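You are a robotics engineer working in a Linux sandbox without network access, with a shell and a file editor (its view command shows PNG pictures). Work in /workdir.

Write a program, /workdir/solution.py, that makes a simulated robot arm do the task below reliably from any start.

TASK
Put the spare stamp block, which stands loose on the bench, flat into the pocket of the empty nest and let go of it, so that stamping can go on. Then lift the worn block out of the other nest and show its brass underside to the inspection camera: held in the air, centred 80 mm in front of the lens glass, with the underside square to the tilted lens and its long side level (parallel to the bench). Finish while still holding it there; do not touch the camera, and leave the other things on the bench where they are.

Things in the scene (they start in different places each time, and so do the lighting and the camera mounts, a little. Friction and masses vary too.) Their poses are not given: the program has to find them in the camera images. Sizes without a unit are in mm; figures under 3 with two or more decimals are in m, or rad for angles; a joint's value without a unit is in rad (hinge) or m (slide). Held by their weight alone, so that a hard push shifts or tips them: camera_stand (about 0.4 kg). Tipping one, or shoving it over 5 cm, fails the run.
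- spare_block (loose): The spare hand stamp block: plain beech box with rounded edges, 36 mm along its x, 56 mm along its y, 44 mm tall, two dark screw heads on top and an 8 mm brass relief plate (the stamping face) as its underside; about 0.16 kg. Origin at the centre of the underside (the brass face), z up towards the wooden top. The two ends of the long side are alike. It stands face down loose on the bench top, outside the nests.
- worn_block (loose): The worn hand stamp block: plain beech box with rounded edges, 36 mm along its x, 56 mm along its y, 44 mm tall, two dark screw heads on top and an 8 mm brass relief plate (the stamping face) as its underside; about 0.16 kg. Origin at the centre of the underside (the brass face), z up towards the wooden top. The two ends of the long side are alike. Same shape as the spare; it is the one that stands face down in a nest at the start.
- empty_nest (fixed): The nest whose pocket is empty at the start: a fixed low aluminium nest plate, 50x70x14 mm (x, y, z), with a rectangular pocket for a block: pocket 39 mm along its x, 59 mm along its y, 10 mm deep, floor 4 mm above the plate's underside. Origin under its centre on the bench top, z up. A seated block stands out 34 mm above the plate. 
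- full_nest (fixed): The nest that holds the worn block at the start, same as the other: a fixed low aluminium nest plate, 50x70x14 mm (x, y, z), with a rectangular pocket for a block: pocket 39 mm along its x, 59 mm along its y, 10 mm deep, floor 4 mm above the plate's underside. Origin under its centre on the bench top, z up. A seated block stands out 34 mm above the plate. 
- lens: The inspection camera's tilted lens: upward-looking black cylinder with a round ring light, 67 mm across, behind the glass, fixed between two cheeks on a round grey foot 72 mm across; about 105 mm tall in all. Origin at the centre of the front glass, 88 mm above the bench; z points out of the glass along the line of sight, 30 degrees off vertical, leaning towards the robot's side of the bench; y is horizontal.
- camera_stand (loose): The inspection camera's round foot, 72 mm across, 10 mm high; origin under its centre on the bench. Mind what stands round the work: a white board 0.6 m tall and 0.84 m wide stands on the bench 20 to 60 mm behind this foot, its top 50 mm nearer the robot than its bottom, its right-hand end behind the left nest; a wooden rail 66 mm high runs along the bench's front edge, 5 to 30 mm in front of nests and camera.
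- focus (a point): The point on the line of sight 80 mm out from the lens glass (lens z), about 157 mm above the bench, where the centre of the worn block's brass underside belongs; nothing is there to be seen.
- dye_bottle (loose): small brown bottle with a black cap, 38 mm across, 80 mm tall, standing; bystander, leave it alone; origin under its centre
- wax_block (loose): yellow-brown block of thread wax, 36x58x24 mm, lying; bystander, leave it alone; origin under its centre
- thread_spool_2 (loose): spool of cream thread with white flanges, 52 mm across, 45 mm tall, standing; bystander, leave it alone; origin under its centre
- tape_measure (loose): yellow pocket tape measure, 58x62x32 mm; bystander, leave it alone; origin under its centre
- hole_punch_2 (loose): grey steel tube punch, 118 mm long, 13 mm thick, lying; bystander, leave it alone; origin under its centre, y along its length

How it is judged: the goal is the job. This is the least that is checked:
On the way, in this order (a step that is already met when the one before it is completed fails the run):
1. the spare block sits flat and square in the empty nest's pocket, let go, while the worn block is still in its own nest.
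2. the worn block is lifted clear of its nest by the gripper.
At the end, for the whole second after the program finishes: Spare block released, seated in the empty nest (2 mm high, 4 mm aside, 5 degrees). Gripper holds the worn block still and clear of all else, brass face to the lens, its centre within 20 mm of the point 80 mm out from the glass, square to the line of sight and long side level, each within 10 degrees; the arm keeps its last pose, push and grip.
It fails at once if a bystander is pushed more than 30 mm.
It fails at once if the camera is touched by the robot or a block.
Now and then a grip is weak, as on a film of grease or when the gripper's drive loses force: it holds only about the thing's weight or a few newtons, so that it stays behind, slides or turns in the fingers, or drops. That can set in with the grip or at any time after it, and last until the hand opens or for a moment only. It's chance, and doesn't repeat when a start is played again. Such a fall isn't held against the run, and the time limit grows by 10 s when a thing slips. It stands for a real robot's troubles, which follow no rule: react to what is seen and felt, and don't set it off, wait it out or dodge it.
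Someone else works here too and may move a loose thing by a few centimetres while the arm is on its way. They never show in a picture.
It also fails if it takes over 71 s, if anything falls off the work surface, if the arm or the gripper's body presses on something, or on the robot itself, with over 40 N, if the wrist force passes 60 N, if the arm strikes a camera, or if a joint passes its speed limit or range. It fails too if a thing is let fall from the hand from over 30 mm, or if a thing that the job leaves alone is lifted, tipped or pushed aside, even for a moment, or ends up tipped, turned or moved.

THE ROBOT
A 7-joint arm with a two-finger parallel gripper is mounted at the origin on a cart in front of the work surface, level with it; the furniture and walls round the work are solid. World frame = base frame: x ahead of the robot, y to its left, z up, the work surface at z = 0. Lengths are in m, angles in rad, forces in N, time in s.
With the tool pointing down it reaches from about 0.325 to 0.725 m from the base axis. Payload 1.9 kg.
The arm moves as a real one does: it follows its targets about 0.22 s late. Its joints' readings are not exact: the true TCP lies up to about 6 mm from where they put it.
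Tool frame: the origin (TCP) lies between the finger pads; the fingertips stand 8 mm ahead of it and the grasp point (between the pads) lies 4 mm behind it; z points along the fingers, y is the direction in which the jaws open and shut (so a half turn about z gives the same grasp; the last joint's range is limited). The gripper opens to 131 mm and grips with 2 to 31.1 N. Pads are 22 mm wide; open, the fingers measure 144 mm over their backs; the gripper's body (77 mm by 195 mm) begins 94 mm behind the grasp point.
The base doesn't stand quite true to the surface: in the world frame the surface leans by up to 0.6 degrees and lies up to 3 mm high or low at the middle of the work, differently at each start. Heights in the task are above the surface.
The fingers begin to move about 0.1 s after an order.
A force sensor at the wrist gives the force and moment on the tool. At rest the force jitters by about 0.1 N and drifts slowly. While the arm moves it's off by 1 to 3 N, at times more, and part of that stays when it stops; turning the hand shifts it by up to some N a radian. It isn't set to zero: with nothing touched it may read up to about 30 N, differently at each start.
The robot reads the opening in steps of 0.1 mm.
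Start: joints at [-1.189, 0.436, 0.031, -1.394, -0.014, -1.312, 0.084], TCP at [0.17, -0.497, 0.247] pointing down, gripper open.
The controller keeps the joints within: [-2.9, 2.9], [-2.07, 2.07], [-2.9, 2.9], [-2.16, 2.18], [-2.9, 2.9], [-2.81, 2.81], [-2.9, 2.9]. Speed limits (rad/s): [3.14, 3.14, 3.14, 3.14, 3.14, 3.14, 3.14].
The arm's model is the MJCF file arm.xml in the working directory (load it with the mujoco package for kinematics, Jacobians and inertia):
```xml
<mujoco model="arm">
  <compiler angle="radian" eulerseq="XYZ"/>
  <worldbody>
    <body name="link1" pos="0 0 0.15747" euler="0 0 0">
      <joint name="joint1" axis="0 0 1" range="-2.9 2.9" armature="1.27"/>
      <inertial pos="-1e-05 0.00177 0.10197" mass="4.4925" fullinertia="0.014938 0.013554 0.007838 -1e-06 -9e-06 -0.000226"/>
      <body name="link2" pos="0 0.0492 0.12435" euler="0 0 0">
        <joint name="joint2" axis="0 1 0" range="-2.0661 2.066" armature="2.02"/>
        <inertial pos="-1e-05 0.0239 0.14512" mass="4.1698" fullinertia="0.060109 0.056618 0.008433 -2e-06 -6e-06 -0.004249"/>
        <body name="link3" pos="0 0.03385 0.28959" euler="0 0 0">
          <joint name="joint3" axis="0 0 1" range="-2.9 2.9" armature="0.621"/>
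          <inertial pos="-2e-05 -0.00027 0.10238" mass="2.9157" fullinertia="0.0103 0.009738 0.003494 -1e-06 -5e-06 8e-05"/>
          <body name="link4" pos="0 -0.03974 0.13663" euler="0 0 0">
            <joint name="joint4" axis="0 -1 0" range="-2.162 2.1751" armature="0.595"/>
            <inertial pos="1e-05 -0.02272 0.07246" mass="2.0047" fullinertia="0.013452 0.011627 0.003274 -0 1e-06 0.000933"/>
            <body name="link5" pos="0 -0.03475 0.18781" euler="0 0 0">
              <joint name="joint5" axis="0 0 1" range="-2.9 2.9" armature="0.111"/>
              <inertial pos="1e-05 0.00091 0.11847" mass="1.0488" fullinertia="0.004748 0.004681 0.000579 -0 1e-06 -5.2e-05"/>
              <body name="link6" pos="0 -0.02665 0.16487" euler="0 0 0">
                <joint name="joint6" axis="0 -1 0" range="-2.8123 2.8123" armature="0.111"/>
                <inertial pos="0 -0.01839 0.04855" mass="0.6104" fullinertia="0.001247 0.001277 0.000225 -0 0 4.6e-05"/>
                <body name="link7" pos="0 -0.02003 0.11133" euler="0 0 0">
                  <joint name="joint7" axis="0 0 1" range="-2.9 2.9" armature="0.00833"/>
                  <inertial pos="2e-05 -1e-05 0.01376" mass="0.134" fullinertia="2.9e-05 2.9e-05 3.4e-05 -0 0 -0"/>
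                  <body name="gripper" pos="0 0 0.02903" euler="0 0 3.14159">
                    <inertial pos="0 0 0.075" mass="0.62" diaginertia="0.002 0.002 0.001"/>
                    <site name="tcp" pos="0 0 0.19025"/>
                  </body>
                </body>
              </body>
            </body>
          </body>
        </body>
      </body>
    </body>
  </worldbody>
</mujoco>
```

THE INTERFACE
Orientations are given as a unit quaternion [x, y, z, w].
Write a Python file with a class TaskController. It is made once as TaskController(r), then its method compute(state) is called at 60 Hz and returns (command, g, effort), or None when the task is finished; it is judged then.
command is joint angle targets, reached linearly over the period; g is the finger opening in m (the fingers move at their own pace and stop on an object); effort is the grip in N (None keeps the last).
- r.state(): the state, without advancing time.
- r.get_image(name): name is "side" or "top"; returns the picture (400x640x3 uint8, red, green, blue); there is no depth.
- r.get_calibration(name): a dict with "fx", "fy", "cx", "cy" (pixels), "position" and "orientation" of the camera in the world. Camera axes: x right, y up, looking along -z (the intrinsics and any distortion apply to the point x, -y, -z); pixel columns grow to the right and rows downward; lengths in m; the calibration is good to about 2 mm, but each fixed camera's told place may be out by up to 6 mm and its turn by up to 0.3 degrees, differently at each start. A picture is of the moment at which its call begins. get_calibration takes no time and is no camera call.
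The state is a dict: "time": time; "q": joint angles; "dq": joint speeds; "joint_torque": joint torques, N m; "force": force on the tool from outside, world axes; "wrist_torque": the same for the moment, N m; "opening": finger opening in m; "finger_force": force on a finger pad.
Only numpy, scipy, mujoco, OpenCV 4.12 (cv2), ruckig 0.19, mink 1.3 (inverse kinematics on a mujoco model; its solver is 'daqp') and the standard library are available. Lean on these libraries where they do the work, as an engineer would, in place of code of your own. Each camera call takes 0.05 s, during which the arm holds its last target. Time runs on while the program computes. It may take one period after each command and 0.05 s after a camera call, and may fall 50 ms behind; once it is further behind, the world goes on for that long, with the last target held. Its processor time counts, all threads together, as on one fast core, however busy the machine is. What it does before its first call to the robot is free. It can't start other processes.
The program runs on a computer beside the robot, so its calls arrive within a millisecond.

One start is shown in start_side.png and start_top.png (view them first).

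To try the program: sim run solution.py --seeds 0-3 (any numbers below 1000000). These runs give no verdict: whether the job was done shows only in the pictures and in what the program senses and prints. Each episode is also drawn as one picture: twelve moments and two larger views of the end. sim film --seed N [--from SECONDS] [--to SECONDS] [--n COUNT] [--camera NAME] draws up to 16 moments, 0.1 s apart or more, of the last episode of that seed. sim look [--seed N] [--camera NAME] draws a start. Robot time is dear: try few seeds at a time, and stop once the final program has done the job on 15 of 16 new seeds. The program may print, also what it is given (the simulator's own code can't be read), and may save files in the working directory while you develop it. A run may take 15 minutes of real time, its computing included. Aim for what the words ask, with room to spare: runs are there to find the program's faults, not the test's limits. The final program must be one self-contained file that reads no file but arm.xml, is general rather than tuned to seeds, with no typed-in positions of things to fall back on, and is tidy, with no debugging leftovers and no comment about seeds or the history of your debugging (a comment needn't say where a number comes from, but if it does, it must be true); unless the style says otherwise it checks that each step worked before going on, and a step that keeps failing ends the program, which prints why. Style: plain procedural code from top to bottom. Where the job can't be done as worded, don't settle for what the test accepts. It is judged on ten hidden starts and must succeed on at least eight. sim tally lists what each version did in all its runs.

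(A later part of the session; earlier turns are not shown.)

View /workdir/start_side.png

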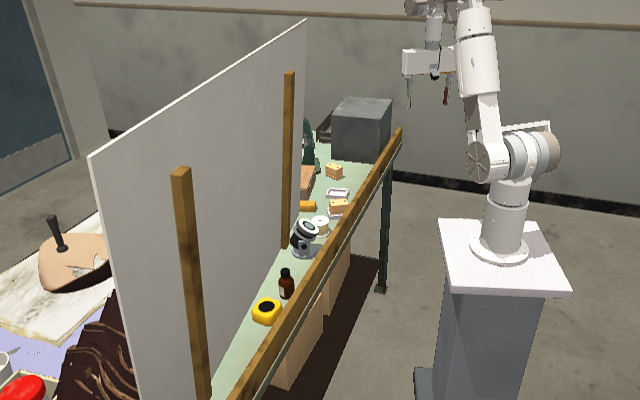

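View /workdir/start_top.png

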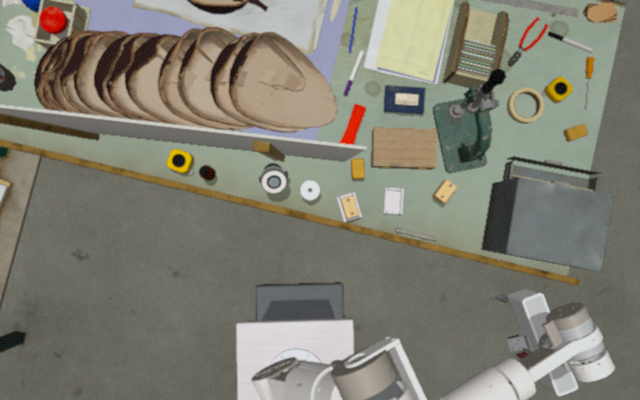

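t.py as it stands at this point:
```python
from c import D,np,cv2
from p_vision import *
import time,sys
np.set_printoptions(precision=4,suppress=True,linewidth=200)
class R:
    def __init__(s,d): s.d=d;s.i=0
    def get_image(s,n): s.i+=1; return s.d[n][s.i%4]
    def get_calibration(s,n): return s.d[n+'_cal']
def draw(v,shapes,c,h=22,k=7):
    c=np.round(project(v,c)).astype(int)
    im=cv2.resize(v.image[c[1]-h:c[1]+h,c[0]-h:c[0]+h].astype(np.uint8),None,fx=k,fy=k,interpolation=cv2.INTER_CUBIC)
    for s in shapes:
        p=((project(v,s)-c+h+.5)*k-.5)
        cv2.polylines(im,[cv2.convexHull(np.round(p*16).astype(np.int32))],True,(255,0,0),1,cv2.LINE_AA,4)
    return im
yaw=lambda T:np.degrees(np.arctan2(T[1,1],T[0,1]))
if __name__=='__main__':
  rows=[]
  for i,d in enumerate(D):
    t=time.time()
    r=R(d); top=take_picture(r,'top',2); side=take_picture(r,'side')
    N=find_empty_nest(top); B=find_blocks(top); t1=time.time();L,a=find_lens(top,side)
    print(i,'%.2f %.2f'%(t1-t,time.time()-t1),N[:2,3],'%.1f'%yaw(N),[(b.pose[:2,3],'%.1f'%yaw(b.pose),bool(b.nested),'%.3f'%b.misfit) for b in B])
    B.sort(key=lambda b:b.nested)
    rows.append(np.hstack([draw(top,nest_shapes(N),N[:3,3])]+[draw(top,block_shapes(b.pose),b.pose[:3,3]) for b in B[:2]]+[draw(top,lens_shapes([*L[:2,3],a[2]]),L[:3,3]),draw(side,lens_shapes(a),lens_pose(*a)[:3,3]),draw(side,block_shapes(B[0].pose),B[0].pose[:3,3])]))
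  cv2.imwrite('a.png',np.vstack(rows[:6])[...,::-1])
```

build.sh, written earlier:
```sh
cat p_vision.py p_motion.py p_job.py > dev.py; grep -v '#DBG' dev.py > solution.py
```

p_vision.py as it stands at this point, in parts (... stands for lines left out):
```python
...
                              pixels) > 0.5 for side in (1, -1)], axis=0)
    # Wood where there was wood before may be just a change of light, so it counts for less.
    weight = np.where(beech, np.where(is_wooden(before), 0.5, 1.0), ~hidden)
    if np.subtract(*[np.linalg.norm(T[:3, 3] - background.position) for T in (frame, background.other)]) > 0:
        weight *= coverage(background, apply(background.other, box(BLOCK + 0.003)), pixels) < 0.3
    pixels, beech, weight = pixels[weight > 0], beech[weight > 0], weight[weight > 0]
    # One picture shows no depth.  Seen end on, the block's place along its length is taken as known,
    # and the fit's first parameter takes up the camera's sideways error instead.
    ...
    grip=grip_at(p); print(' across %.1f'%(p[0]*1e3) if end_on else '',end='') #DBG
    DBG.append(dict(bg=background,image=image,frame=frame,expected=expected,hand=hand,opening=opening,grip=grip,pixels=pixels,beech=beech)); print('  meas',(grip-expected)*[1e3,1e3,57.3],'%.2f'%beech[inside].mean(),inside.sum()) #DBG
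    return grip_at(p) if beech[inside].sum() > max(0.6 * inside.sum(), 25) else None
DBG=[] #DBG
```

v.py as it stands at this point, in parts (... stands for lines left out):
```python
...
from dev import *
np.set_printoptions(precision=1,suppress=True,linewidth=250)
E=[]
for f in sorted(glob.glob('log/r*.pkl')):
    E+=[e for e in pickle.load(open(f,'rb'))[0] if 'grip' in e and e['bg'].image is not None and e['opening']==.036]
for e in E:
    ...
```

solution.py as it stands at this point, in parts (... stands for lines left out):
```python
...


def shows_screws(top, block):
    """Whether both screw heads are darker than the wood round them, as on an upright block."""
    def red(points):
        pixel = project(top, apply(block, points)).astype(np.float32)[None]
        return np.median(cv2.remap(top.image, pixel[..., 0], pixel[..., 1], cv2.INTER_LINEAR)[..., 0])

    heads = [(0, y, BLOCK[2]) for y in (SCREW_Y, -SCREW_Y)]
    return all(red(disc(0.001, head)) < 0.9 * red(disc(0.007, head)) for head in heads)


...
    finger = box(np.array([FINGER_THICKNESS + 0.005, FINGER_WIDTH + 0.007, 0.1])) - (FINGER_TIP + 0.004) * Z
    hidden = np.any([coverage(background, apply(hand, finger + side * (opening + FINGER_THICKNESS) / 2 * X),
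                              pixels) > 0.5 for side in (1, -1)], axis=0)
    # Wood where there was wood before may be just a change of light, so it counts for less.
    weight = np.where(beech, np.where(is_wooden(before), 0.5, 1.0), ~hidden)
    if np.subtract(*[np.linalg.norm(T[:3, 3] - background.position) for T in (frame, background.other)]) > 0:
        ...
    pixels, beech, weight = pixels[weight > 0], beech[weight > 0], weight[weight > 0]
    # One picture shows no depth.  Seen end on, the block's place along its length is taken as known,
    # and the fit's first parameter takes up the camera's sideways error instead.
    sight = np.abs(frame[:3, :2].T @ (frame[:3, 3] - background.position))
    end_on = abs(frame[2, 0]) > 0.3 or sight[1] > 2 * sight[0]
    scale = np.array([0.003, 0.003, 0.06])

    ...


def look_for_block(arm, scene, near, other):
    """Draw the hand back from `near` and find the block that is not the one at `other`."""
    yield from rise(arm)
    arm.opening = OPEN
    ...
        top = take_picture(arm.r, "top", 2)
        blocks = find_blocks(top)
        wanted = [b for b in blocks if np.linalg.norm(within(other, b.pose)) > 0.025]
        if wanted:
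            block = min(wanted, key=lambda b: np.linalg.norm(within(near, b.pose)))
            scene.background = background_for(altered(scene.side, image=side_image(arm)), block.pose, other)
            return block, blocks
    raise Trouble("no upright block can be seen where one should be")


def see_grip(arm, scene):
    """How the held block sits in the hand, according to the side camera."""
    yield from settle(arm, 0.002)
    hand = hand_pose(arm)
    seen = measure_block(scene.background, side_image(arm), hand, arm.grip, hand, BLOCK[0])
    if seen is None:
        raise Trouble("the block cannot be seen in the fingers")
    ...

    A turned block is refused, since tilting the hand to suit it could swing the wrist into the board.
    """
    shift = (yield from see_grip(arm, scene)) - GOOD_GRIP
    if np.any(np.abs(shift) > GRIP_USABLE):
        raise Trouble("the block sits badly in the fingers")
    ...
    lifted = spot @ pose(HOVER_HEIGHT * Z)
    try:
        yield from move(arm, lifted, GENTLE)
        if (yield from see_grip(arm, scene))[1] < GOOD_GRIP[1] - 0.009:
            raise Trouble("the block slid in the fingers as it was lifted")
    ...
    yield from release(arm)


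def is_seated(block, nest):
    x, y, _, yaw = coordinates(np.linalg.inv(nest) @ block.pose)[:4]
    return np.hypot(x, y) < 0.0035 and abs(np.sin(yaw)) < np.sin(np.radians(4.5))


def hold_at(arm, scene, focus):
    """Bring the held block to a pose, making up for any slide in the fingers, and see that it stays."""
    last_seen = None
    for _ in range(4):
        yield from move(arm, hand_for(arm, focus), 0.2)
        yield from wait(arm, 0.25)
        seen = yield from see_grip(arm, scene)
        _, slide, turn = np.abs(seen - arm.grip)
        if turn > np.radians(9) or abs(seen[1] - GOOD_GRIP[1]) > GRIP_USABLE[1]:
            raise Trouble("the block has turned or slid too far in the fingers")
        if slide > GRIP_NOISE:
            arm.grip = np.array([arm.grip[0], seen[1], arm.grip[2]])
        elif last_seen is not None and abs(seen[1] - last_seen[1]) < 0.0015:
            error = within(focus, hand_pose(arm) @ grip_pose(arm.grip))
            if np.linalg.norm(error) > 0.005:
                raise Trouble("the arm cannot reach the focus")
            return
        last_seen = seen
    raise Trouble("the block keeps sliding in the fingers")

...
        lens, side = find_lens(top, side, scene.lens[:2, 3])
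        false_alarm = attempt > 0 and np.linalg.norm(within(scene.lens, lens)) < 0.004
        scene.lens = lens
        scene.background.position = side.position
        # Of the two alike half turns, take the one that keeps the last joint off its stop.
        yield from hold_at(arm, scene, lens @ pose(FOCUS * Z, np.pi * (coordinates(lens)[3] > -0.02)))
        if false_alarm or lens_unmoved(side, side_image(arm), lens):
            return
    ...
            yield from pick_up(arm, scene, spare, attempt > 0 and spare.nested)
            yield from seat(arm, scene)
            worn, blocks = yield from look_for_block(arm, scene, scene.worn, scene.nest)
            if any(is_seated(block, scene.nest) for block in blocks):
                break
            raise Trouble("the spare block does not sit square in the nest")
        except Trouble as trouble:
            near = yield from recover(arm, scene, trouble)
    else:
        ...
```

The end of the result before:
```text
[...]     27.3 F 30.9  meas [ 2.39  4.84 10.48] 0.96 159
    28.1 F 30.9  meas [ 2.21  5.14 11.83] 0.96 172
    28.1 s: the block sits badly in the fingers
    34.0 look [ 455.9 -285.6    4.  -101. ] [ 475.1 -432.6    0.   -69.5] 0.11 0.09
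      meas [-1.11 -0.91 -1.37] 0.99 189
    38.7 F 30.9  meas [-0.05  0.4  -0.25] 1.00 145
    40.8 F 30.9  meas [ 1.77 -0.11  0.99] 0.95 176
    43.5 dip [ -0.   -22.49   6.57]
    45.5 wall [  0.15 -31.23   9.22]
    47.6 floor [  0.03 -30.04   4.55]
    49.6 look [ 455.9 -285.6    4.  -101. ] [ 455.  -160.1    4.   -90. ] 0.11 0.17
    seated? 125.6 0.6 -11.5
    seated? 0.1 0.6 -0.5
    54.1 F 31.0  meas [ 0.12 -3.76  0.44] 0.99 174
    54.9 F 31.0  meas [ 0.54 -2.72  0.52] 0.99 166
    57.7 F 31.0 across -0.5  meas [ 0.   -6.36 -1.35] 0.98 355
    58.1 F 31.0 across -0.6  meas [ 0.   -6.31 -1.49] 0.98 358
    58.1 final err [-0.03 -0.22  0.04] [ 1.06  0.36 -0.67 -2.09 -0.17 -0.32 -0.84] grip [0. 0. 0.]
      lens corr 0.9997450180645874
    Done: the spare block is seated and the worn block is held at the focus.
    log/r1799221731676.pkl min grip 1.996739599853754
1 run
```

```bash
cd /workdir; python - <<'E'
s=open('p_vision.py').read()
a=s.index("    if np.subtract(*["); b=s.index("    pixels, beech, weight = ")
s=s[:a]+'''    on_other = coverage(background, apply(background.other, box(BLOCK + 0.003)), pixels) > 0.3
    other_in_front = np.less(*[np.linalg.norm(T[:3, 3] - background.position) for T in (background.other, frame)])
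    weight[on_other & (beech | other_in_front)] *= 0.0 if other_in_front else OW
'''+s[b:]
s=s.replace("DBG=[] #DBG","DBG=[];OW=.25 #DBG")
open('p_vision.py','w').write(s)
E
sh build.sh; cat > v.py <<'E'
import dev,pickle,glob,io,contextlib
from dev import *
from t import draw
np.set_printoptions(precision=0,suppress=True,linewidth=250)
E=[]
for f in sorted(glob.glob('log/r*.pkl')):
    E+=[e for e in pickle.load(open(f,'rb'))[0] if 'grip' in e and e['bg'].image is not None and e['opening']==.036 and hasattr(e['bg'],'other')]
for end in(0,1):
 for ow in(1,.25,0):
    o=[];dev.OW=ow
    for e in E:
        if (abs(e['frame'][2,0])>.3)!=end: continue
        ex=np.array([0,-.001,0])
        with contextlib.redirect_stdout(io.StringIO()):
            g=measure_block(altered(e['bg'],image=e['bg'].image.astype(np.float32)),e['image'].astype(np.float32),e['frame'],ex,e['hand'],e['opening'])
        o.append((g-ex)*[1e3,1e3,57.3] if g is not None else [np.nan]*3)
    o=np.array(o); print(end,ow);print(o.T[1:])
e=[e for e in E if e['grip'][2]>.3 and abs(e['frame'][2,0])>.3][0]; T=e['frame']@grip_pose(e['expected'])
cv2.imwrite('b.png',np.hstack([draw(v,block_shapes(T)[:2]+block_shapes(e['bg'].other)[:1],T[:3,3]+[0,0,.02],24,10) for v in(e['bg'],altered(e['bg'],image=e['image']))])[...,::-1])
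E
python v.py
```

View /workdir/b.png

```text
0 1
[[ 2.  1. -2.  1. -1.  2.  0. -1. -1. -2. -1.  3.  0. -2. -0.  1. -1.  0. -1.  5. -1. -2.  4.  5. -1. -2. -5. -4. -6. -6. -0. -1.  4.  4.  0. -1. -4. -4. -1. -2.  4.  5. -1. -2. -5. -4. -6. -6. -2. -2.  3.  3. -2. -2. -7. -6.]
 [ 1. -1.  0.  1.  1. -0. -1.  2. -0. -1. -3.  2.  1.  2.  0.  1.  0.  1. -1.  5.  2.  1. 10. 10.  1.  0.  2.  0.  4.  3.  1. -0.  9. 12.  3. -1.  1. -1.  2.  1. 10. 10.  1.  0.  2.  0.  4.  3.  2.  2. 10. 12. -0.  1.  0.  1.]]
0 0.25
[[ 2.  1. -2.  1.  0.  2.  0.  1. -1. -2. -1.  3.  1. -2. -0.  1. -1.  0. -1.  4. -1. -0.  4.  6. -1. -0. -5. -4. -6. -6. -0. -1.  4.  5.  0. -1. -4. -4. -1. -0.  4.  6. -1. -0. -5. -4. -6. -6. -2. -1.  3.  4. -2. -1. -7. -6.]
 [ 1. -1.  1.  1. -3. -0. -1. -0. -0. -1. -3.  2.  1.  2.  0.  1. -0.  1. -1.  6.  2.  2. 11. 11.  1.  1.  2.  0.  4.  3.  1.  0.  9. 11.  3. -1.  1. -1.  2.  2. 11. 11.  1.  1.  2.  0.  4.  3.  2.  1. 10. 11. -0.  1.  0.  1.]]
0 0
[[ 2.  1. -2.  1.  0.  2.  0.  1. -1. -2. -1.  3.  1. -2. -0.  1. -1.  0. -1.  3. -1.  0.  4.  8. -1.  0. -5. -4. -6. -6. -0. -1.  4.  5.  0. -1. -4. -4. -1.  0.  4.  8. -1.  0. -5. -4. -6. -6. -2. -1.  3.  4. -2. -1. -7. -6.]
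 [ 1. -1.  1.  1. -3. -0. -1. -0. -0. -1. -3.  2.  1.  2.  0.  1. -0.  1. -1.  7.  2.  1. 11. 13.  1.  1.  2.  0.  4.  3.  1. -0.  9. 11.  3. -1.  1. -1.  2.  1. 11. 13.  1.  1.  2.  0.  4.  3.  2.  1. 10. 11. -0.  1.  0.  1.]]
1 1
[[-3. -3. -2. -2. -2. -1. -1. -5. -5. -2. -1.  8.  8.  8. -0. -5. -6. -0. -7. -6. -8. -8.]
 [-0.  1.  5.  4.  4. -1. -1.  0. -1.  2.  1.  2.  4.  4. 23.  3.  1. 23.  4.  6. -1. -1.]]
1 0.25
[[-3. -3. -2. -2. -2. -1. -1. -5. -5. -2. -2.  7.  7.  8. -6. -5. -5. -6. -8. -7. -9. -9.]
 [-0.  1.  4.  4.  4. -0. -1. -0. -1.  3.  2.  1.  2.  3.  3.  2.  1.  3.  2.  3.  1.  0.]]
1 0
[[-3. -3. -2. -2. -2. -1. -1. -5. -5. -2. -2.  7.  7.  7. -6. -5. -5. -6. -8. -7. -9. -9.]
 [-0.  1.  5.  4.  4. -0. -1. -0. -1.  3.  2.  1.  2.  3.  3.  2.  1.  3.  2.  2.  1.  0.]]
```

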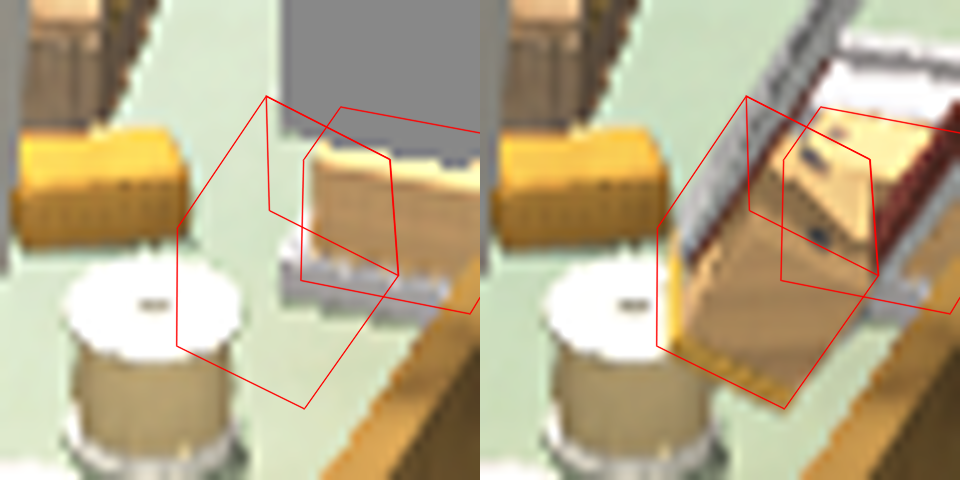

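```bash
cd /workdir; python - <<'E'
s=open('p_vision.py').read()
s=s.replace("DBG=[];OW=.25 #DBG","DBG=[] #DBG")
a=s.index("    # Wood where there was"); b=s.index("    pixels, beech, weight = ")
s=s[:a]+'''    weight = np.where(beech, 1.0, ~hidden)
    weight[beech & is_wooden(before)] = 0.5    # wood where wood was may be just a change of light
    on_other = coverage(background, apply(background.other, box(BLOCK + 0.003)), pixels) > 0.3
    weight[on_other & beech] *= 0.25
    sight = frame[:3, 3] - background.position
    if np.linalg.norm(background.other[:3, 3] - background.position) < np.linalg.norm(sight):
        weight[on_other] = 0.0
'''+s[b:]
s=s.replace('''    sight = np.abs(frame[:3, :2].T @ (frame[:3, 3] - background.position))
    end_on = abs(frame[2, 0]) > 0.3 or sight[1] > 2 * sight[0]''','''    end_on = abs(frame[2, 0]) > 0.3 or abs(sight @ frame[:3, 1]) > 2 * abs(sight @ frame[:3, 0])''')
s=s.replace("return all(red(disc(0.001, head)) < 0.9 * red(disc(0.007, head)) for head in heads)","return np.mean([red(disc(0.001, head)) / red(disc(0.007, head)) for head in heads]) < 0.88").replace("Whether both screw heads","Whether the screw heads")
open('p_vision.py','w').write(s)
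s=open('p_job.py').read()
s=s.replace("def see_grip(arm, scene):","def see_grip(arm, background):").replace("measure_block(scene.background, side_image(arm), hand, arm.grip","measure_block(background, side_image(arm), hand, arm.grip")
s=s.replace("(yield from see_grip(arm, scene))","(yield from see_grip(arm, scene.background))").replace("seen = yield from see_grip(arm, scene)","seen = yield from see_grip(arm, background)")
s=s.replace("def hold_at(arm, scene, focus):","def hold_at(arm, focus, background):").replace("        scene.background.position = side.position\n","")
s=s.replace("        yield from hold_at(arm, scene, lens @ pose(FOCUS * Z, np.pi * (coordinates(lens)[3] > -0.02)))","        focus = lens @ pose(FOCUS * Z, np.pi * (coordinates(lens)[3] > -0.02))\n        yield from hold_at(arm, focus, altered(scene.background, position=side.position))")
s=s.replace("if slide > GRIP_NOISE:","if slide > 0.004:")
s=s.replace('''                raise Trouble("the arm cannot reach the focus")
''','''                raise Trouble("the arm cannot reach the focus")
            print(f"The worn block is seen {1000 * slide:.1f} mm and {np.degrees(turn):.1f} deg from the focus.")
''')
s=s.replace('''        if wanted:
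            block = min''','''        if wanted and (len(blocks) > 1 or aside):
            block = min''')
s=s.replace('''    """Draw the hand back from `near` and find the block that is not the one at `other`."""''','''    """Draw the hand back from `near`; returns the block that is not at `other`, and all in sight."""''')
a=s.index("def is_seated"); b=s.index("def hold_at")
s=s[:a]+'''def check_seated(blocks, nest):
    x, y, _, yaw = min((coordinates(np.linalg.inv(nest) @ b.pose)[:4] for b in blocks),
                       key=lambda c: np.hypot(c[0], c[1]))
    aside, askew = 1000 * np.hypot(x, y), np.degrees(np.arcsin(abs(np.sin(yaw))))
    if aside > 3.5 or askew > 4.5:
        raise Trouble("the spare block does not sit square in the nest")
    print(f"The spare block is seen {aside:.1f} mm and {askew:.1f} deg from the middle of its nest.")


'''+s[b:]
s=s.replace('''            if any(is_seated(block, scene.nest) for block in blocks):
                break
            raise Trouble("the spare block does not sit square in the nest")
''','''            check_seated(blocks, scene.nest)
            break
''')
open('p_job.py','w').write(s)
E
sh build.sh; cat solution.py; awk 'length>112' solution.py; python -m pyflakes solution.py 2>/dev/null
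```

```text
"""Seat the spare stamp block in the empty nest, then show the worn one to the lens.

The top camera finds the things.  The fingertips then feel out the empty pocket,
which ties that camera to the arm.  The side camera watches how a block sits in
the fingers.  Every function that moves the arm is a generator that yields once
per control period, so do_job() reads from top to bottom.
"""
import collections
import itertools
from types import SimpleNamespace

import cv2
import mink
import mujoco
import numpy as np
import ruckig
from scipy.optimize import least_squares
from scipy.spatial.transform import Rotation

cv2.setNumThreads(1)

# Sizes (m).  A block's or nest's frame has x across, y along and z up.
BLOCK = np.array([0.036, 0.056, 0.044])
NEST = np.array([0.050, 0.070, 0.014])
POCKET = np.array([0.039, 0.059, 0.010])
POCKET_FLOOR = 0.004
SCREW_Y, SCREW_RADIUS = 0.018, 0.0035
LENS_HEIGHT, LENS_TILT, FOCUS = 0.088, np.radians(30), 0.080
HOUSING_RADIUS, RING_RADIUS, BARREL_RADIUS, GLASS_RADIUS = 0.0335, 0.032, 0.0185, 0.0145
FINGER_TIP, FINGER_WIDTH, FINGER_THICKNESS = 0.008, 0.022, 0.0065
BODY = np.array([0.195, 0.077])     # of the gripper, along and across the jaws
REACH = (0.325, 0.725)
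PLAN_STEP = 0.002
PLAN_X, PLAN_Y = np.mgrid[0.25:0.75:PLAN_STEP, -0.65:0.65:PLAN_STEP]    # the ground ahead of the robot
X, Y, Z = np.eye(3)


class Trouble(Exception):
    """A step went wrong; it may be worth another try."""


# ---------------------------------------------------------------- geometry

def pose(xyz=(0, 0, 0), yaw=0.0, pitch=0.0, roll=0.0):
    """4x4 pose: yaw about z, then pitch about the new x, then roll about the new y."""
    T = np.eye(4)
    T[:3, :3] = Rotation.from_euler("ZXY", [yaw, pitch, roll]).as_matrix()
    T[:3, 3] = xyz
    return T


def apply(T, points):
    return np.asarray(points) @ T[:3, :3].T + T[:3, 3]


def outward_yaw(yaw):
    """Of the two alike headings of a long side, the one whose y points away from the robot."""
    return yaw % np.pi - np.pi


def rectangle(size, z):
    return np.array([[1, 1, 0], [-1, 1, 0], [-1, -1, 0], [1, -1, 0]]) * size / 2 + z * Z


def box(size):
    return np.vstack([rectangle(size, 0), rectangle(size, size[2])])


def disc(radius, centre=(0, 0, 0), corners=20):
    a = np.linspace(0, 2 * np.pi, corners, endpoint=False)
    return np.c_[np.cos(a), np.sin(a), 0 * a] * radius + centre


# ------------------------------------------------------------------ vision

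def take_picture(r, name, frames=1):
    """A picture (the mean of some frames) together with its calibration."""
    image = np.mean([r.get_image(name) for _ in range(frames)], axis=0, dtype=np.float32)
    cal = r.get_calibration(name)
    return SimpleNamespace(image=image, centre=np.array([cal["cx"], cal["cy"]]),
                           focal=np.array([cal["fx"], -cal["fy"]]),
                           position=np.array(cal["position"]),
                           axes=Rotation.from_quat(cal["orientation"]).as_matrix())


def project(view, points):
    p = (points - view.position) @ view.axes
    return view.centre + view.focal * p[..., :2] / -p[..., 2:]


def plan_point(cell):
    """World x, y of a (column, row) of the plan view."""
    return np.array([PLAN_X[cell[1], cell[0]], PLAN_Y[cell[1], cell[0]]])


def distance_from(point):
    """Level distance of each cell of the plan view from a point."""
    return np.hypot(PLAN_X - point[0], PLAN_Y - point[1])


def plan_view(view, height):
    """The top picture on a level grid, in units of the bench's colour, and the cells in reach."""
    pixel = project(view, np.dstack([PLAN_X, PLAN_Y, np.full_like(PLAN_X, height)])).astype(np.float32)
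    plan = cv2.remap(view.image, pixel[..., 0], pixel[..., 1], cv2.INTER_LINEAR)
    radius = distance_from((0, 0))
    in_reach = (radius > REACH[0]) & (radius < REACH[1])
    red, green, blue = cv2.split(plan)
    greenness = (2 * green - red - blue) * (in_reach & (green > 0.95 * red))
    bench = greenness >= 0.7 * np.percentile(greenness[in_reach], 95)
    return (plan + 1) / np.median(plan[bench][::5], axis=0), in_reach


def warmth(colour):
    """About 0 for bench and metal, 0.2 for beech, over 0.4 for wax and the rail."""
    return (colour[..., 0] - colour[..., 2]) / (colour[..., 0] + colour[..., 2])


def is_metal(plan):
    red, green, blue = cv2.split(plan)
    return ((red + blue - 2 * green) / (red + blue + 2 * green) > 0.025) & (warmth(plan) < 0.08)


def find_rectangles(mask, in_reach, size):
    """(x, y, yaw) of the places in reach where the mask is a rectangle of this size, best first."""
    x, y = np.mgrid[-24:25, -24:25] * PLAN_STEP
    yaws = np.linspace(-np.pi, 0, 15, endpoint=False)
    scores = []
    for yaw in yaws:
        outside = np.maximum(np.abs(x * np.cos(yaw) + y * np.sin(yaw)) - size[0] / 2,
                             np.abs(y * np.cos(yaw) - x * np.sin(yaw)) - size[1] / 2)
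        core, border = outside < -0.001, (outside > 0.002) & (outside < 0.010)
        scores.append(cv2.filter2D(mask.astype(np.float32), -1, core / core.sum() - border / border.sum()))
    score = np.max(scores, axis=0) * in_reach
    found = []
    while len(found) < 5:
        _, best, _, cell = cv2.minMaxLoc(score)
        if best < 0.65:
            break
        found.append(np.r_[plan_point(cell), yaws[np.argmax([s[cell[::-1]] for s in scores])]])
        cv2.circle(score, cell, 18, 0, -1)
    return found


def pixels_around(view, points, margin):
    """Coordinates and colours of the pixels within a margin of the outline of some points."""
    outline = cv2.convexHull(np.round(project(view, points)).astype(np.int32))
    mask = np.zeros(view.image.shape[:2], np.uint8)
    cv2.fillConvexPoly(mask, outline, 1)
    cv2.polylines(mask, [outline], True, 1, 2 * margin)
    rows, columns = np.nonzero(mask)
    return np.c_[columns, rows], view.image[rows, columns]


def colours_at(image, pixels):
    return image[pixels[:, 1], pixels[:, 0]]


def coverage(view, points, pixels, blur=0.9):
    """How much of each pixel the convex hull of some points covers."""
    corners = project(view, points)
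    corners = corners[cv2.convexHull(corners.astype(np.float32), returnPoints=False)[:, 0]]
    edges = np.roll(corners, -1, axis=0) - corners
    normals = edges[:, ::-1] * [-1, 1] / np.linalg.norm(edges, axis=1, keepdims=True)
    depth = (pixels @ normals.T - (corners * normals).sum(axis=1)).min(axis=1)
    return 0.5 + 0.5 * np.tanh(depth / blur)


def full_colour(colours):
    return colours


def dimmed(colours):
    """Colours with their grey part scaled down, so that shadows count for little."""
    return colours - 0.75 * colours.mean(axis=1, keepdims=True)


def hue_only(colours):
    """Colours without their brightness, so that shadows do not count at all."""
    grey = colours.mean(axis=1, keepdims=True)
    return 200 * (colours - grey) / (grey + 10)


def paint_error(view, shapes, pixels, colours):
    """What is left of the colours when a stack of convex shapes, rearmost first, is painted in."""
    layers = np.ones((len(pixels), 1))
    for shape in shapes:
        alpha = coverage(view, shape, pixels)[:, None]
        layers = np.hstack([layers * (1 - alpha), alpha])
    paint = np.linalg.solve(layers.T @ layers + 1e-3 * np.eye(layers.shape[1]), layers.T @ colours)
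    return (layers @ paint - colours).ravel()


def minimise(residual, guess, scale, outlier):
    """Robust least squares in steps of about `scale`; returns the parameters and the residual."""
    fit = least_squares(lambda s: residual(guess + (s - 10) * scale), np.full(len(guess), 10.0),
                        diff_step=1e-3, loss="soft_l1", f_scale=outlier, xtol=1e-3, ftol=1e-4, max_nfev=15)
    return guess + (fit.x - 10) * scale, fit.fun


def fit_shapes(view, shapes_at, guess, scale, margin, tone, max_warmth=1.0):
    """Parameters that lay shapes over their picture, and the share of it left unexplained."""
    pixels, colours = pixels_around(view, np.vstack(shapes_at(guess)), margin)
    plain = warmth(colours + 1) < max_warmth
    pixels, colours = pixels[plain], tone(colours[plain])
    p, error = minimise(lambda p: paint_error(view, shapes_at(p), pixels, colours), guess, scale, 5.0)
    return p, np.mean(error ** 2) / colours.var(axis=0).mean()


def nest_shapes(T):
    return [apply(T, box(NEST)), apply(T, rectangle(NEST, NEST[2]))]


def block_shapes(T):
    screws = [disc(SCREW_RADIUS, (0, y, BLOCK[2]), 8) for y in (SCREW_Y, -SCREW_Y)]
    return [apply(T, shape) for shape in [box(BLOCK), rectangle(BLOCK, BLOCK[2]), *screws]]


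def fit_level_thing(top, shapes, guess, height, tone, max_warmth):
    """Pose of a level thing whose origin is at this height, and the fit's unexplained share."""
    p, misfit = fit_shapes(top, lambda p: shapes(pose((p[0], p[1], height), p[2])),
                           guess, np.array([0.001, 0.001, 0.03]), 3, tone, max_warmth)
    return pose((p[0], p[1], height), outward_yaw(p[2])), misfit


def find_empty_nest(top):
    plan, in_reach = plan_view(top, NEST[2])
    for guess in find_rectangles(is_metal(plan) & (plan.max(axis=2) > 0.6), in_reach, NEST):
        T, misfit = fit_level_thing(top, nest_shapes, guess, 0.0, hue_only, 0.16)
        if misfit < 0.6:
            return T
    raise Trouble("the empty nest cannot be found")


def shows_screws(top, block):
    """Whether the screw heads are darker than the wood round them, as on an upright block."""
    def red(points):
        pixel = project(top, apply(block, points)).astype(np.float32)[None]
        return np.median(cv2.remap(top.image, pixel[..., 0], pixel[..., 1], cv2.INTER_LINEAR)[..., 0])

    heads = [(0, y, BLOCK[2]) for y in (SCREW_Y, -SCREW_Y)]
    return np.mean([red(disc(0.001, head)) / red(disc(0.007, head)) for head in heads]) < 0.88


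def find_blocks(top):
    """Each upright block in sight, with its pose and whether it stands in a nest."""
    plan, in_reach = plan_view(top, BLOCK[2])
    beech = (warmth(plan) > 0.09) & (warmth(plan) < 0.38)
    metal = is_metal(plan) & (plan.max(axis=2) > 0.6)
    blocks = []
    for guess in find_rectangles(beech, in_reach, BLOCK):
        nested = metal[distance_from(guess) < 0.042].sum() * PLAN_STEP ** 2 > 5e-4
        if nested:
            T, misfit = fit_level_thing(
                top, lambda T: nest_shapes(T @ pose(-POCKET_FLOOR * Z))[:1] + block_shapes(T),
                guess, POCKET_FLOOR, dimmed, 0.45)
        else:
            T, misfit = fit_level_thing(top, block_shapes, guess, 0.0, dimmed, 0.45)
        if misfit < 0.6 and shows_screws(top, T):
            blocks.append(SimpleNamespace(pose=T, nested=nested))
    return blocks


def lens_pose(x, y, azimuth):
    """The lens frame; at azimuth 0 it leans along the world's -x."""
    return pose((x, y, LENS_HEIGHT), azimuth, roll=-LENS_TILT)


def lens_shapes(p):
    housing = np.vstack([disc(HOUSING_RADIUS, -0.003 * Z), disc(HOUSING_RADIUS, -0.016 * Z)])
    ring = np.vstack([disc(RING_RADIUS, -0.001 * Z), disc(RING_RADIUS, -0.003 * Z)])
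    return [apply(lens_pose(*p), s) for s in (housing, ring, disc(BARREL_RADIUS), disc(GLASS_RADIUS))]


def altered(view, **changes):
    return SimpleNamespace(**{**vars(view), **changes})


def shifted(view, shift):
    """The view with its camera moved sideways and up."""
    return altered(view, position=view.position + view.axes[:, :2] @ shift)


def register(side, shapes, spread, tone):
    """The side view, its camera shifted by up to about `spread` to lay these shapes over their picture."""
    pixels, colours = pixels_around(side, np.vstack(shapes), 4)
    colours = tone(colours)
    grid = np.array(list(itertools.product(np.arange(-spread, spread + 0.001, 0.006), repeat=2)))
    guess = min(grid, key=lambda g: np.square(paint_error(shifted(side, g), shapes, pixels, colours)).sum())
    shift, _ = fit_shapes(side, lambda shift: [s - side.axes[:, :2] @ shift for s in shapes],
                          guess, np.full(2, 0.003), 2, tone)
    return shifted(side, shift)


def find_lens(top, side, near=None):
    """The lens's pose, and the side view brought to agree with the top one there."""
    plan, in_reach = plan_view(top, LENS_HEIGHT)
    if near is not None:
        in_reach &= distance_from(near) < 0.1
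    row, column = np.mgrid[-18:19, -18:19] * PLAN_STEP
    radius = np.hypot(row / np.cos(LENS_TILT), column)
    template = np.select([radius < GLASS_RADIUS, radius < BARREL_RADIUS, radius < RING_RADIUS],
                         [0.6, 0.1, 1.0], 0.5).astype(np.float32)
    score = cv2.matchTemplate(plan.min(axis=2).astype(np.float32),
                              cv2.GaussianBlur(template, (0, 0), 1), cv2.TM_CCOEFF_NORMED)
    _, best, _, cell = cv2.minMaxLoc(np.pad(score, 18) * in_reach)
    if best < 0.6:
        raise Trouble("the lens cannot be found")
    scale = np.array([0.001, 0.001, 0.05])
    above = np.r_[plan_point(cell), 0.0]
    for _ in range(2):
        above, _ = fit_shapes(top, lens_shapes, above, scale, 1, full_colour)
    side = register(side, lens_shapes(above), 0.006, full_colour)
    aside, _ = fit_shapes(side, lens_shapes, above, scale, 1, full_colour)
    azimuth = (above[2] + aside[2]) / 2 if abs(above[2] - aside[2]) < 0.15 else above[2]
    return lens_pose(above[0], above[1], azimuth), side


def lens_unmoved(before, image, lens):
    """Whether the lens's face looks in this side picture as it did in the earlier view."""
    pixels, colours = pixels_around(before, apply(lens, disc(RING_RADIUS)), 1)
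    return np.corrcoef(colours.sum(axis=1), colours_at(image, pixels).sum(axis=1))[0, 1] > 0.7


def dark_obstacles(top):
    """World x, y of the foot of dark things, such as the drawer box and the press."""
    plan = cv2.blur(plan_view(top, 0.0)[0], (5, 5))
    not_shadow = is_metal(plan) | (warmth(plan) < -0.07)
    dark = plan.max(axis=2) < np.where(not_shadow, 0.66, 0.45)
    rows, columns = np.nonzero(cv2.morphologyEx(dark.astype(np.uint8), cv2.MORPH_OPEN, np.ones((5, 5))))
    return plan_point((columns, rows)).T


def background_for(side, block, other):
    """The side view with a block painted out, and a note of where the other block stands."""
    pixels, colours = pixels_around(side, apply(block, box(BLOCK)), 2)
    pixels = pixels[warmth(colours + 1) < 0.46]    # the rail stays
    image = side.image.copy()
    image[pixels[:, 1], pixels[:, 0]] = image.mean()
    return altered(side, image=image, other=other)


def grip_pose(grip):
    """A held block's pose in the hand from (along, up, pitch) of its centre relative to the TCP."""
    return pose((0, grip[0], grip[1]), pitch=grip[2]) @ pose(-BLOCK[2] / 2 * Z)


def is_wooden(colours):
    red, green, _ = colours.T
    return (warmth(colours) > 0.13) & (green < red + 3) & (green > 0.55 * red)


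# A block's rounded edges and its inset brass make it look a little smaller than it is.
BLOCK_OUTLINE = box(BLOCK - [0.001, 0.001, 0.0035]) + 0.003 * Z


def measure_block(background, image, frame, expected, hand, opening):
< truncated lines 357-596 >
... @ np.linalg.inv(grip_pose(arm.grip))


def side_image(arm):
    return take_picture(arm.r, "side").image


def survey(arm):
    """Find everything while the arm is still out of the way."""
    top, side = take_picture(arm.r, "top", 3), take_picture(arm.r, "side")
    blocks = find_blocks(top)
    spare = next((b.pose for b in blocks if not b.nested), None)
    worn = next((b.pose for b in blocks if b.nested), None)
    if spare is None or worn is None:
        raise Trouble(f"the {'spare' if spare is None else 'worn'} block cannot be found")
    side = register(side, block_shapes(spare)[:2], 0.024, dimmed)
    return SimpleNamespace(nest=find_empty_nest(top), spare=spare, worn=worn, side=side,
                           lens=find_lens(top, side)[0], obstacles=dark_obstacles(top),
                           background=None, free_spot=None, doubted=None)


def feel_out_pocket(arm, nest):
    """Touch the pocket's floor and two walls with the shut fingers; that gives arm.offset."""
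    arm.opening = 0.0
    yield from move(arm, nest @ pose(CARRY_HEIGHT * Z, pitch=LEAN), blend=0.04)
    for x in (0.0, 0.012, -0.012):
        yield from move(arm, nest @ pose((x, 0, NEST[2] + FINGER_TIP + 0.011)))
        floor = yield from feel(arm, -0.034 * Z)
        if floor is None:
            raise Trouble("the fingers found no floor in the empty nest")
        z = within(nest, floor)[2]
        yield from move(arm, nest @ pose((x, 0, z + 0.003)), GENTLE)
        side_wall = yield from feel(arm, 0.028 * nest[:3, 0])
        if side_wall is not None:
            x = within(nest, side_wall)[0] - (POCKET[0] - arm.state["opening"]) / 2 + FINGER_THICKNESS
            yield from move(arm, nest @ pose((x, 0, z + 0.003)), GENTLE)
            end_wall = yield from feel(arm, 0.036 * nest[:3, 1])
            if end_wall is not None:
                y = within(nest, end_wall)[1] - (POCKET[1] - FINGER_WIDTH) / 2
                arm.offset = nest[:3, :3] @ [x, y, z - POCKET_FLOOR - FINGER_TIP]
                restart_path(arm, pose(-arm.offset - 0.001 * nest[:3, 1]) @ arm.target)
                return
        yield from move(arm, pose(0.025 * Z) @ arm.target, GENTLE)
    raise Trouble("the fingers did not find the empty nest's pocket")


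def rise(arm):
    """Go straight up to carrying height, leaning back once clear of the things on the bench."""
    x, y, z, yaw = coordinates(arm.target)[:4]
    if z < 0.06:
        yield from move(arm, pose((0.065 - z) * Z) @ arm.target, blend=0.012)
    if z < CARRY_HEIGHT - 0.005:
        yield from move(arm, pose((x, y, CARRY_HEIGHT), yaw, LEAN), blend=0.012)


def look_for_block(arm, scene, near, other):
    """Draw the hand back from `near`; returns the block that is not at `other`, and all in sight."""
    yield from rise(arm)
    arm.opening = OPEN
    for aside in (0.0, 0.15):
        y = near[1, 3] + aside * np.sign(scene.nest[1, 3] - 0.05 - near[1, 3])
        yield from move(arm, pose((scene.nest[0, 3] - 0.125, np.clip(y, -0.42, -0.15), 0.125), -np.pi / 2))
        yield from settle(arm, 0.01)
        top = take_picture(arm.r, "top", 2)
        blocks = find_blocks(top)
        wanted = [b for b in blocks if np.linalg.norm(within(other, b.pose)) > 0.025]
        if wanted and (len(blocks) > 1 or aside):
            block = min(wanted, key=lambda b: np.linalg.norm(within(near, b.pose)))
            scene.background = background_for(altered(scene.side, image=side_image(arm)), block.pose, other)
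            return block, blocks
    raise Trouble("no upright block can be seen where one should be")


def see_grip(arm, background):
    """How the held block sits in the hand, according to the side camera."""
    yield from settle(arm, 0.002)
    hand = hand_pose(arm)
    seen = measure_block(background, side_image(arm), hand, arm.grip, hand, BLOCK[0])
    if seen is None:
        raise Trouble("the block cannot be seen in the fingers")
    return seen


def check_grip(arm, scene):
    """Look at the held block's long side and allow for a shift.

    A turned block is refused, since tilting the hand to suit it could swing the wrist into the board.
    """
    shift = (yield from see_grip(arm, scene.background)) - GOOD_GRIP
    if np.any(np.abs(shift) > GRIP_USABLE):
        raise Trouble("the block sits badly in the fingers")
    arm.grip = GOOD_GRIP + shift * (np.abs(shift) > GRIP_NOISE) * [1, 1, 0]


def lower_and_release(arm, spot):
    """From above a spot, lower the held block until it rests there and let go."""
    height = np.clip(within(spot, arm.target)[2], GRIP_HEIGHT + 0.004, HOVER_HEIGHT)
    yield from move(arm, spot @ pose(height * Z), GENTLE)
    yield from feel(arm, (GRIP_HEIGHT - 0.002 - height) * Z, 0.03)
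    yield from release(arm)


def release(arm):
    arm.grip = None
    yield from set_fingers(arm, OPEN)


def stand_off(scene, block):
    """How far to shift a grasp towards the nests so that the gripper's body clears tall things."""
    if block.nested:
        return 0.0
    x, y = ((scene.obstacles - block.pose[:2, 3]) @ block.pose[:2, :2]).T
    in_line = x[(x > 0.05) & (np.abs(y) < BODY[1] / 2 + 0.008)]
    needed = BODY[0] / 2 + 0.015 - in_line.min(initial=1.0)
    # The fingers open wider by twice the shift, and the outer one must stay clear of the nests.
    nests = [within(block.pose, T) for T in (scene.nest, scene.worn)]
    room = min([-p[0] - 0.045 for p in nests if p[0] < 0 and abs(p[1]) < 0.06], default=1.0)
    return max(min(needed, (room - OPEN / 2 - FINGER_THICKNESS) / 2, 0.035), 0.0)


def pick_up(arm, scene, block, maybe_perched):
    """Grasp a block across its width, lift it a little and see that it came along."""
    shift = stand_off(scene, block)
    spot = block.pose @ pose(-shift * X)
    hover = HOVER_HEIGHT + maybe_perched * NEST[2]
    arm.opening = OPEN + 2 * shift
    yield from move(arm, spot @ pose(CARRY_HEIGHT * Z, pitch=LEAN * block.nested), blend=0.015)
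    yield from move(arm, spot @ pose(hover * Z))
    doubted = scene.doubted is not None and np.linalg.norm(within(scene.doubted, block.pose)) < 0.003
    if not block.nested and not doubted:
        yield from settle(arm, 0.002)
        seen = measure_block(scene.background, side_image(arm), block.pose @ pose(GRIP_HEIGHT * Z),
                             GOOD_GRIP, hand_pose(arm), arm.state["opening"])
        if seen is None or np.abs(seen - GOOD_GRIP)[:2].max() > 0.007:
            scene.doubted = block.pose    # if the top camera finds it here again, that settles it
            raise Trouble("the block seems to have been moved")
    if (yield from feel(arm, (GRIP_HEIGHT - hover) * Z, 0.03)) is not None:
        raise Trouble("a finger came down on something")
    while arm.opening > OPEN:
        arm.opening -= 0.1 * PERIOD
        yield from tick(arm)
    yield from set_fingers(arm, 0.0)
    if abs(arm.state["opening"] - BLOCK[0]) > 0.002:
        width = arm.state["opening"]
        yield from set_fingers(arm, OPEN + 2 * shift)
        raise Trouble(f"the fingers closed to {1000 * width:.0f} mm, which is not the block's width")
    arm.grip, arm.weak = GOOD_GRIP, False
    if scene.free_spot is None:
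        scene.free_spot = spot
    lifted = spot @ pose(HOVER_HEIGHT * Z)
    try:
        yield from move(arm, lifted, GENTLE)
        if (yield from see_grip(arm, scene.background))[1] < GOOD_GRIP[1] - 0.009:
            raise Trouble("the block slid in the fingers as it was lifted")
    except Trouble:
        if arm.grip is not None:
            if arm.target[2, 3] > spot[2, 3] + GRIP_HEIGHT + 0.003:
                yield from move(arm, lifted, GENTLE)
                yield from lower_and_release(arm, spot)
            else:
                yield from move(arm, spot @ pose(GRIP_HEIGHT * Z), GENTLE)
                yield from settle(arm, 0.001)
                yield from release(arm)
        raise


def seat(arm, scene):
    """Dip the held block's near end into the pocket, draw it to the wall, level it, set it down."""
    nest = scene.nest

    def hand_at(y, z, pitch):
        return hand_for(arm, nest @ pose((0, y, z), pitch=pitch) @ pose(BLOCK[1] / 2 * Y))

    def near_edge(hand):
        return within(nest, hand @ grip_pose(arm.grip) @ pose(-BLOCK[1] / 2 * Y))

    y = -POCKET[1] / 2 + 0.007
    yield from rise(arm)
    yield from move(arm, hand_at(y, CARRY_HEIGHT - GRIP_HEIGHT - 0.004, LEAN))
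    yield from check_grip(arm, scene)
    yield from move(arm, hand_at(y, NEST[2] + 0.010, LEAN))
    contact = yield from feel(arm, -0.026 * Z, 0.013)
    if contact is None or near_edge(contact)[2] > NEST[2] - 0.002:
        raise Trouble("the block's end did not go into the pocket")
    z = near_edge(contact)[2] + 0.0025
    yield from move(arm, hand_at(y, z, LEAN), GENTLE)
    contact = yield from feel(arm, -0.016 * nest[:3, 1], 0.008)
    if contact is None:
        raise Trouble("the block did not meet the pocket's end wall")
    overhang = 0.0045 * np.tan(LEAN)    # the leaning end meets the rim, about 4.5 mm above its edge
    y = near_edge(contact)[1] - overhang + (POCKET[1] - BLOCK[1]) / 2
    yield from move(arm, hand_at(y + overhang / 2, z, LEAN), GENTLE)
    yield from move(arm, hand_at(y, z, 0.0), 0.045)
    contact = yield from feel(arm, -0.014 * Z, 0.008)
    if contact is None or near_edge(contact)[2] > min(z - 0.001, NEST[2] - 0.004):
        raise Trouble("the block did not come down on the pocket's floor")
    yield from release(arm)


def check_seated(blocks, nest):
    x, y, _, yaw = min((coordinates(np.linalg.inv(nest) @ b.pose)[:4] for b in blocks),
                       key=lambda c: np.hypot(c[0], c[1]))
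    aside, askew = 1000 * np.hypot(x, y), np.degrees(np.arcsin(abs(np.sin(yaw))))
    if aside > 3.5 or askew > 4.5:
        raise Trouble("the spare block does not sit square in the nest")
    print(f"The spare block is seen {aside:.1f} mm and {askew:.1f} deg from the middle of its nest.")


def hold_at(arm, focus, background):
    """Bring the held block to a pose, making up for any slide in the fingers, and see that it stays."""
    last_seen = None
    for _ in range(4):
        yield from move(arm, hand_for(arm, focus), 0.2)
        yield from wait(arm, 0.25)
        seen = yield from see_grip(arm, background)
        _, slide, turn = np.abs(seen - arm.grip)
        if turn > np.radians(9) or abs(seen[1] - GOOD_GRIP[1]) > GRIP_USABLE[1]:
            raise Trouble("the block has turned or slid too far in the fingers")
        if slide > 0.004:
            arm.grip = np.array([arm.grip[0], seen[1], arm.grip[2]])
        elif last_seen is not None and abs(seen[1] - last_seen[1]) < 0.0015:
            error = within(focus, hand_pose(arm) @ grip_pose(arm.grip))
            if np.linalg.norm(error) > 0.005:
                raise Trouble("the arm cannot reach the focus")
            print(f"The worn block is seen {1000 * slide:.1f} mm and {np.degrees(turn):.1f} deg from the focus.")
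            return
        last_seen = seen
    raise Trouble("the block keeps sliding in the fingers")


def show(arm, scene):
    """Find the lens afresh and hold the block's underside at its focus."""
    yield from rise(arm)
    ready = pose(arm.path.target_position[:3], *arm.path.target_position[3:])
    for attempt in range(TRIES):
        yield from move(arm, ready)
        yield from check_grip(arm, scene)
        top, side = take_picture(arm.r, "top"), altered(scene.side, image=side_image(arm))
        lens, side = find_lens(top, side, scene.lens[:2, 3])
        false_alarm = attempt > 0 and np.linalg.norm(within(scene.lens, lens)) < 0.004
        scene.lens = lens
        # Of the two alike half turns, take the one that keeps the last joint off its stop.
        focus = lens @ pose(FOCUS * Z, np.pi * (coordinates(lens)[3] > -0.02))
        yield from hold_at(arm, focus, altered(scene.background, position=side.position))
        if false_alarm or lens_unmoved(side, side_image(arm), lens):
            return
    raise Trouble("the inspection camera keeps being moved")


def recover(arm, scene, trouble):
    """After trouble, get the hand empty; returns where the hand then is, which is near the block."""
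    print(f"{arm.state['time']:.1f} s: {trouble}")
    for _ in range(TRIES):
        if arm.grip is None:
            return arm.target
        try:
            if arm.weak and np.linalg.norm(within(scene.nest, arm.target)) < HOVER_HEIGHT:
                # At the pocket and too weakly held to be carried off: leave it there.
                yield from lower_and_release(arm, scene.nest @ pose(POCKET_FLOOR * Z))
            else:
                yield from rise(arm)
                yield from move(arm, scene.free_spot @ pose(CARRY_HEIGHT * Z), 0.25, blend=0.005)
                yield from lower_and_release(arm, scene.free_spot)
        except Trouble as more_trouble:
            print(f"{arm.state['time']:.1f} s: {more_trouble}")
    raise Trouble("the block cannot be set down")


def do_job(arm):
    scene = survey(arm)
    yield from feel_out_pocket(arm, scene.nest)

    near = scene.spare
    for attempt in range(TRIES):
        try:
            spare, _ = yield from look_for_block(arm, scene, near, scene.worn)
            yield from pick_up(arm, scene, spare, attempt > 0 and spare.nested)
            yield from seat(arm, scene)
            worn, blocks = yield from look_for_block(arm, scene, scene.worn, scene.nest)
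            check_seated(blocks, scene.nest)
            break
        except Trouble as trouble:
            near = yield from recover(arm, scene, trouble)
    else:
        raise Trouble(f"the spare block was not seated in {TRIES} tries")

    for attempt in range(TRIES):
        try:
            if attempt > 0:
                worn, _ = yield from look_for_block(arm, scene, near, scene.nest)
            yield from pick_up(arm, scene, worn, attempt > 0 and worn.nested)
            yield from show(arm, scene)
            break
        except Trouble as trouble:
            near = yield from recover(arm, scene, trouble)
    else:
        raise Trouble(f"the worn block was not shown in {TRIES} tries")
    print("Done: the spare block is seated and the worn block is held at the focus.")


class TaskController:
    def __init__(self, r):
        self.arm = make_arm(r)
        self.job = do_job(self.arm)

    def compute(self, state):
        self.arm.state = state
        self.arm.forces.append(state["force"])
        self.arm.moments.append(state["wrist_torque"])
        try:
            next(self.job)
            return self.arm.q, self.arm.opening, FULL_GRIP
        except Trouble as trouble:
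            print(f"Giving up: {trouble}.")
        except StopIteration:
            pass
        return None
LEAN = np.radians(8)                # towards the robot: tips a block's near end down, keeps the wrist off the board
            print(f"The worn block is seen {1000 * slide:.1f} mm and {np.degrees(turn):.1f} deg from the focus.")
```

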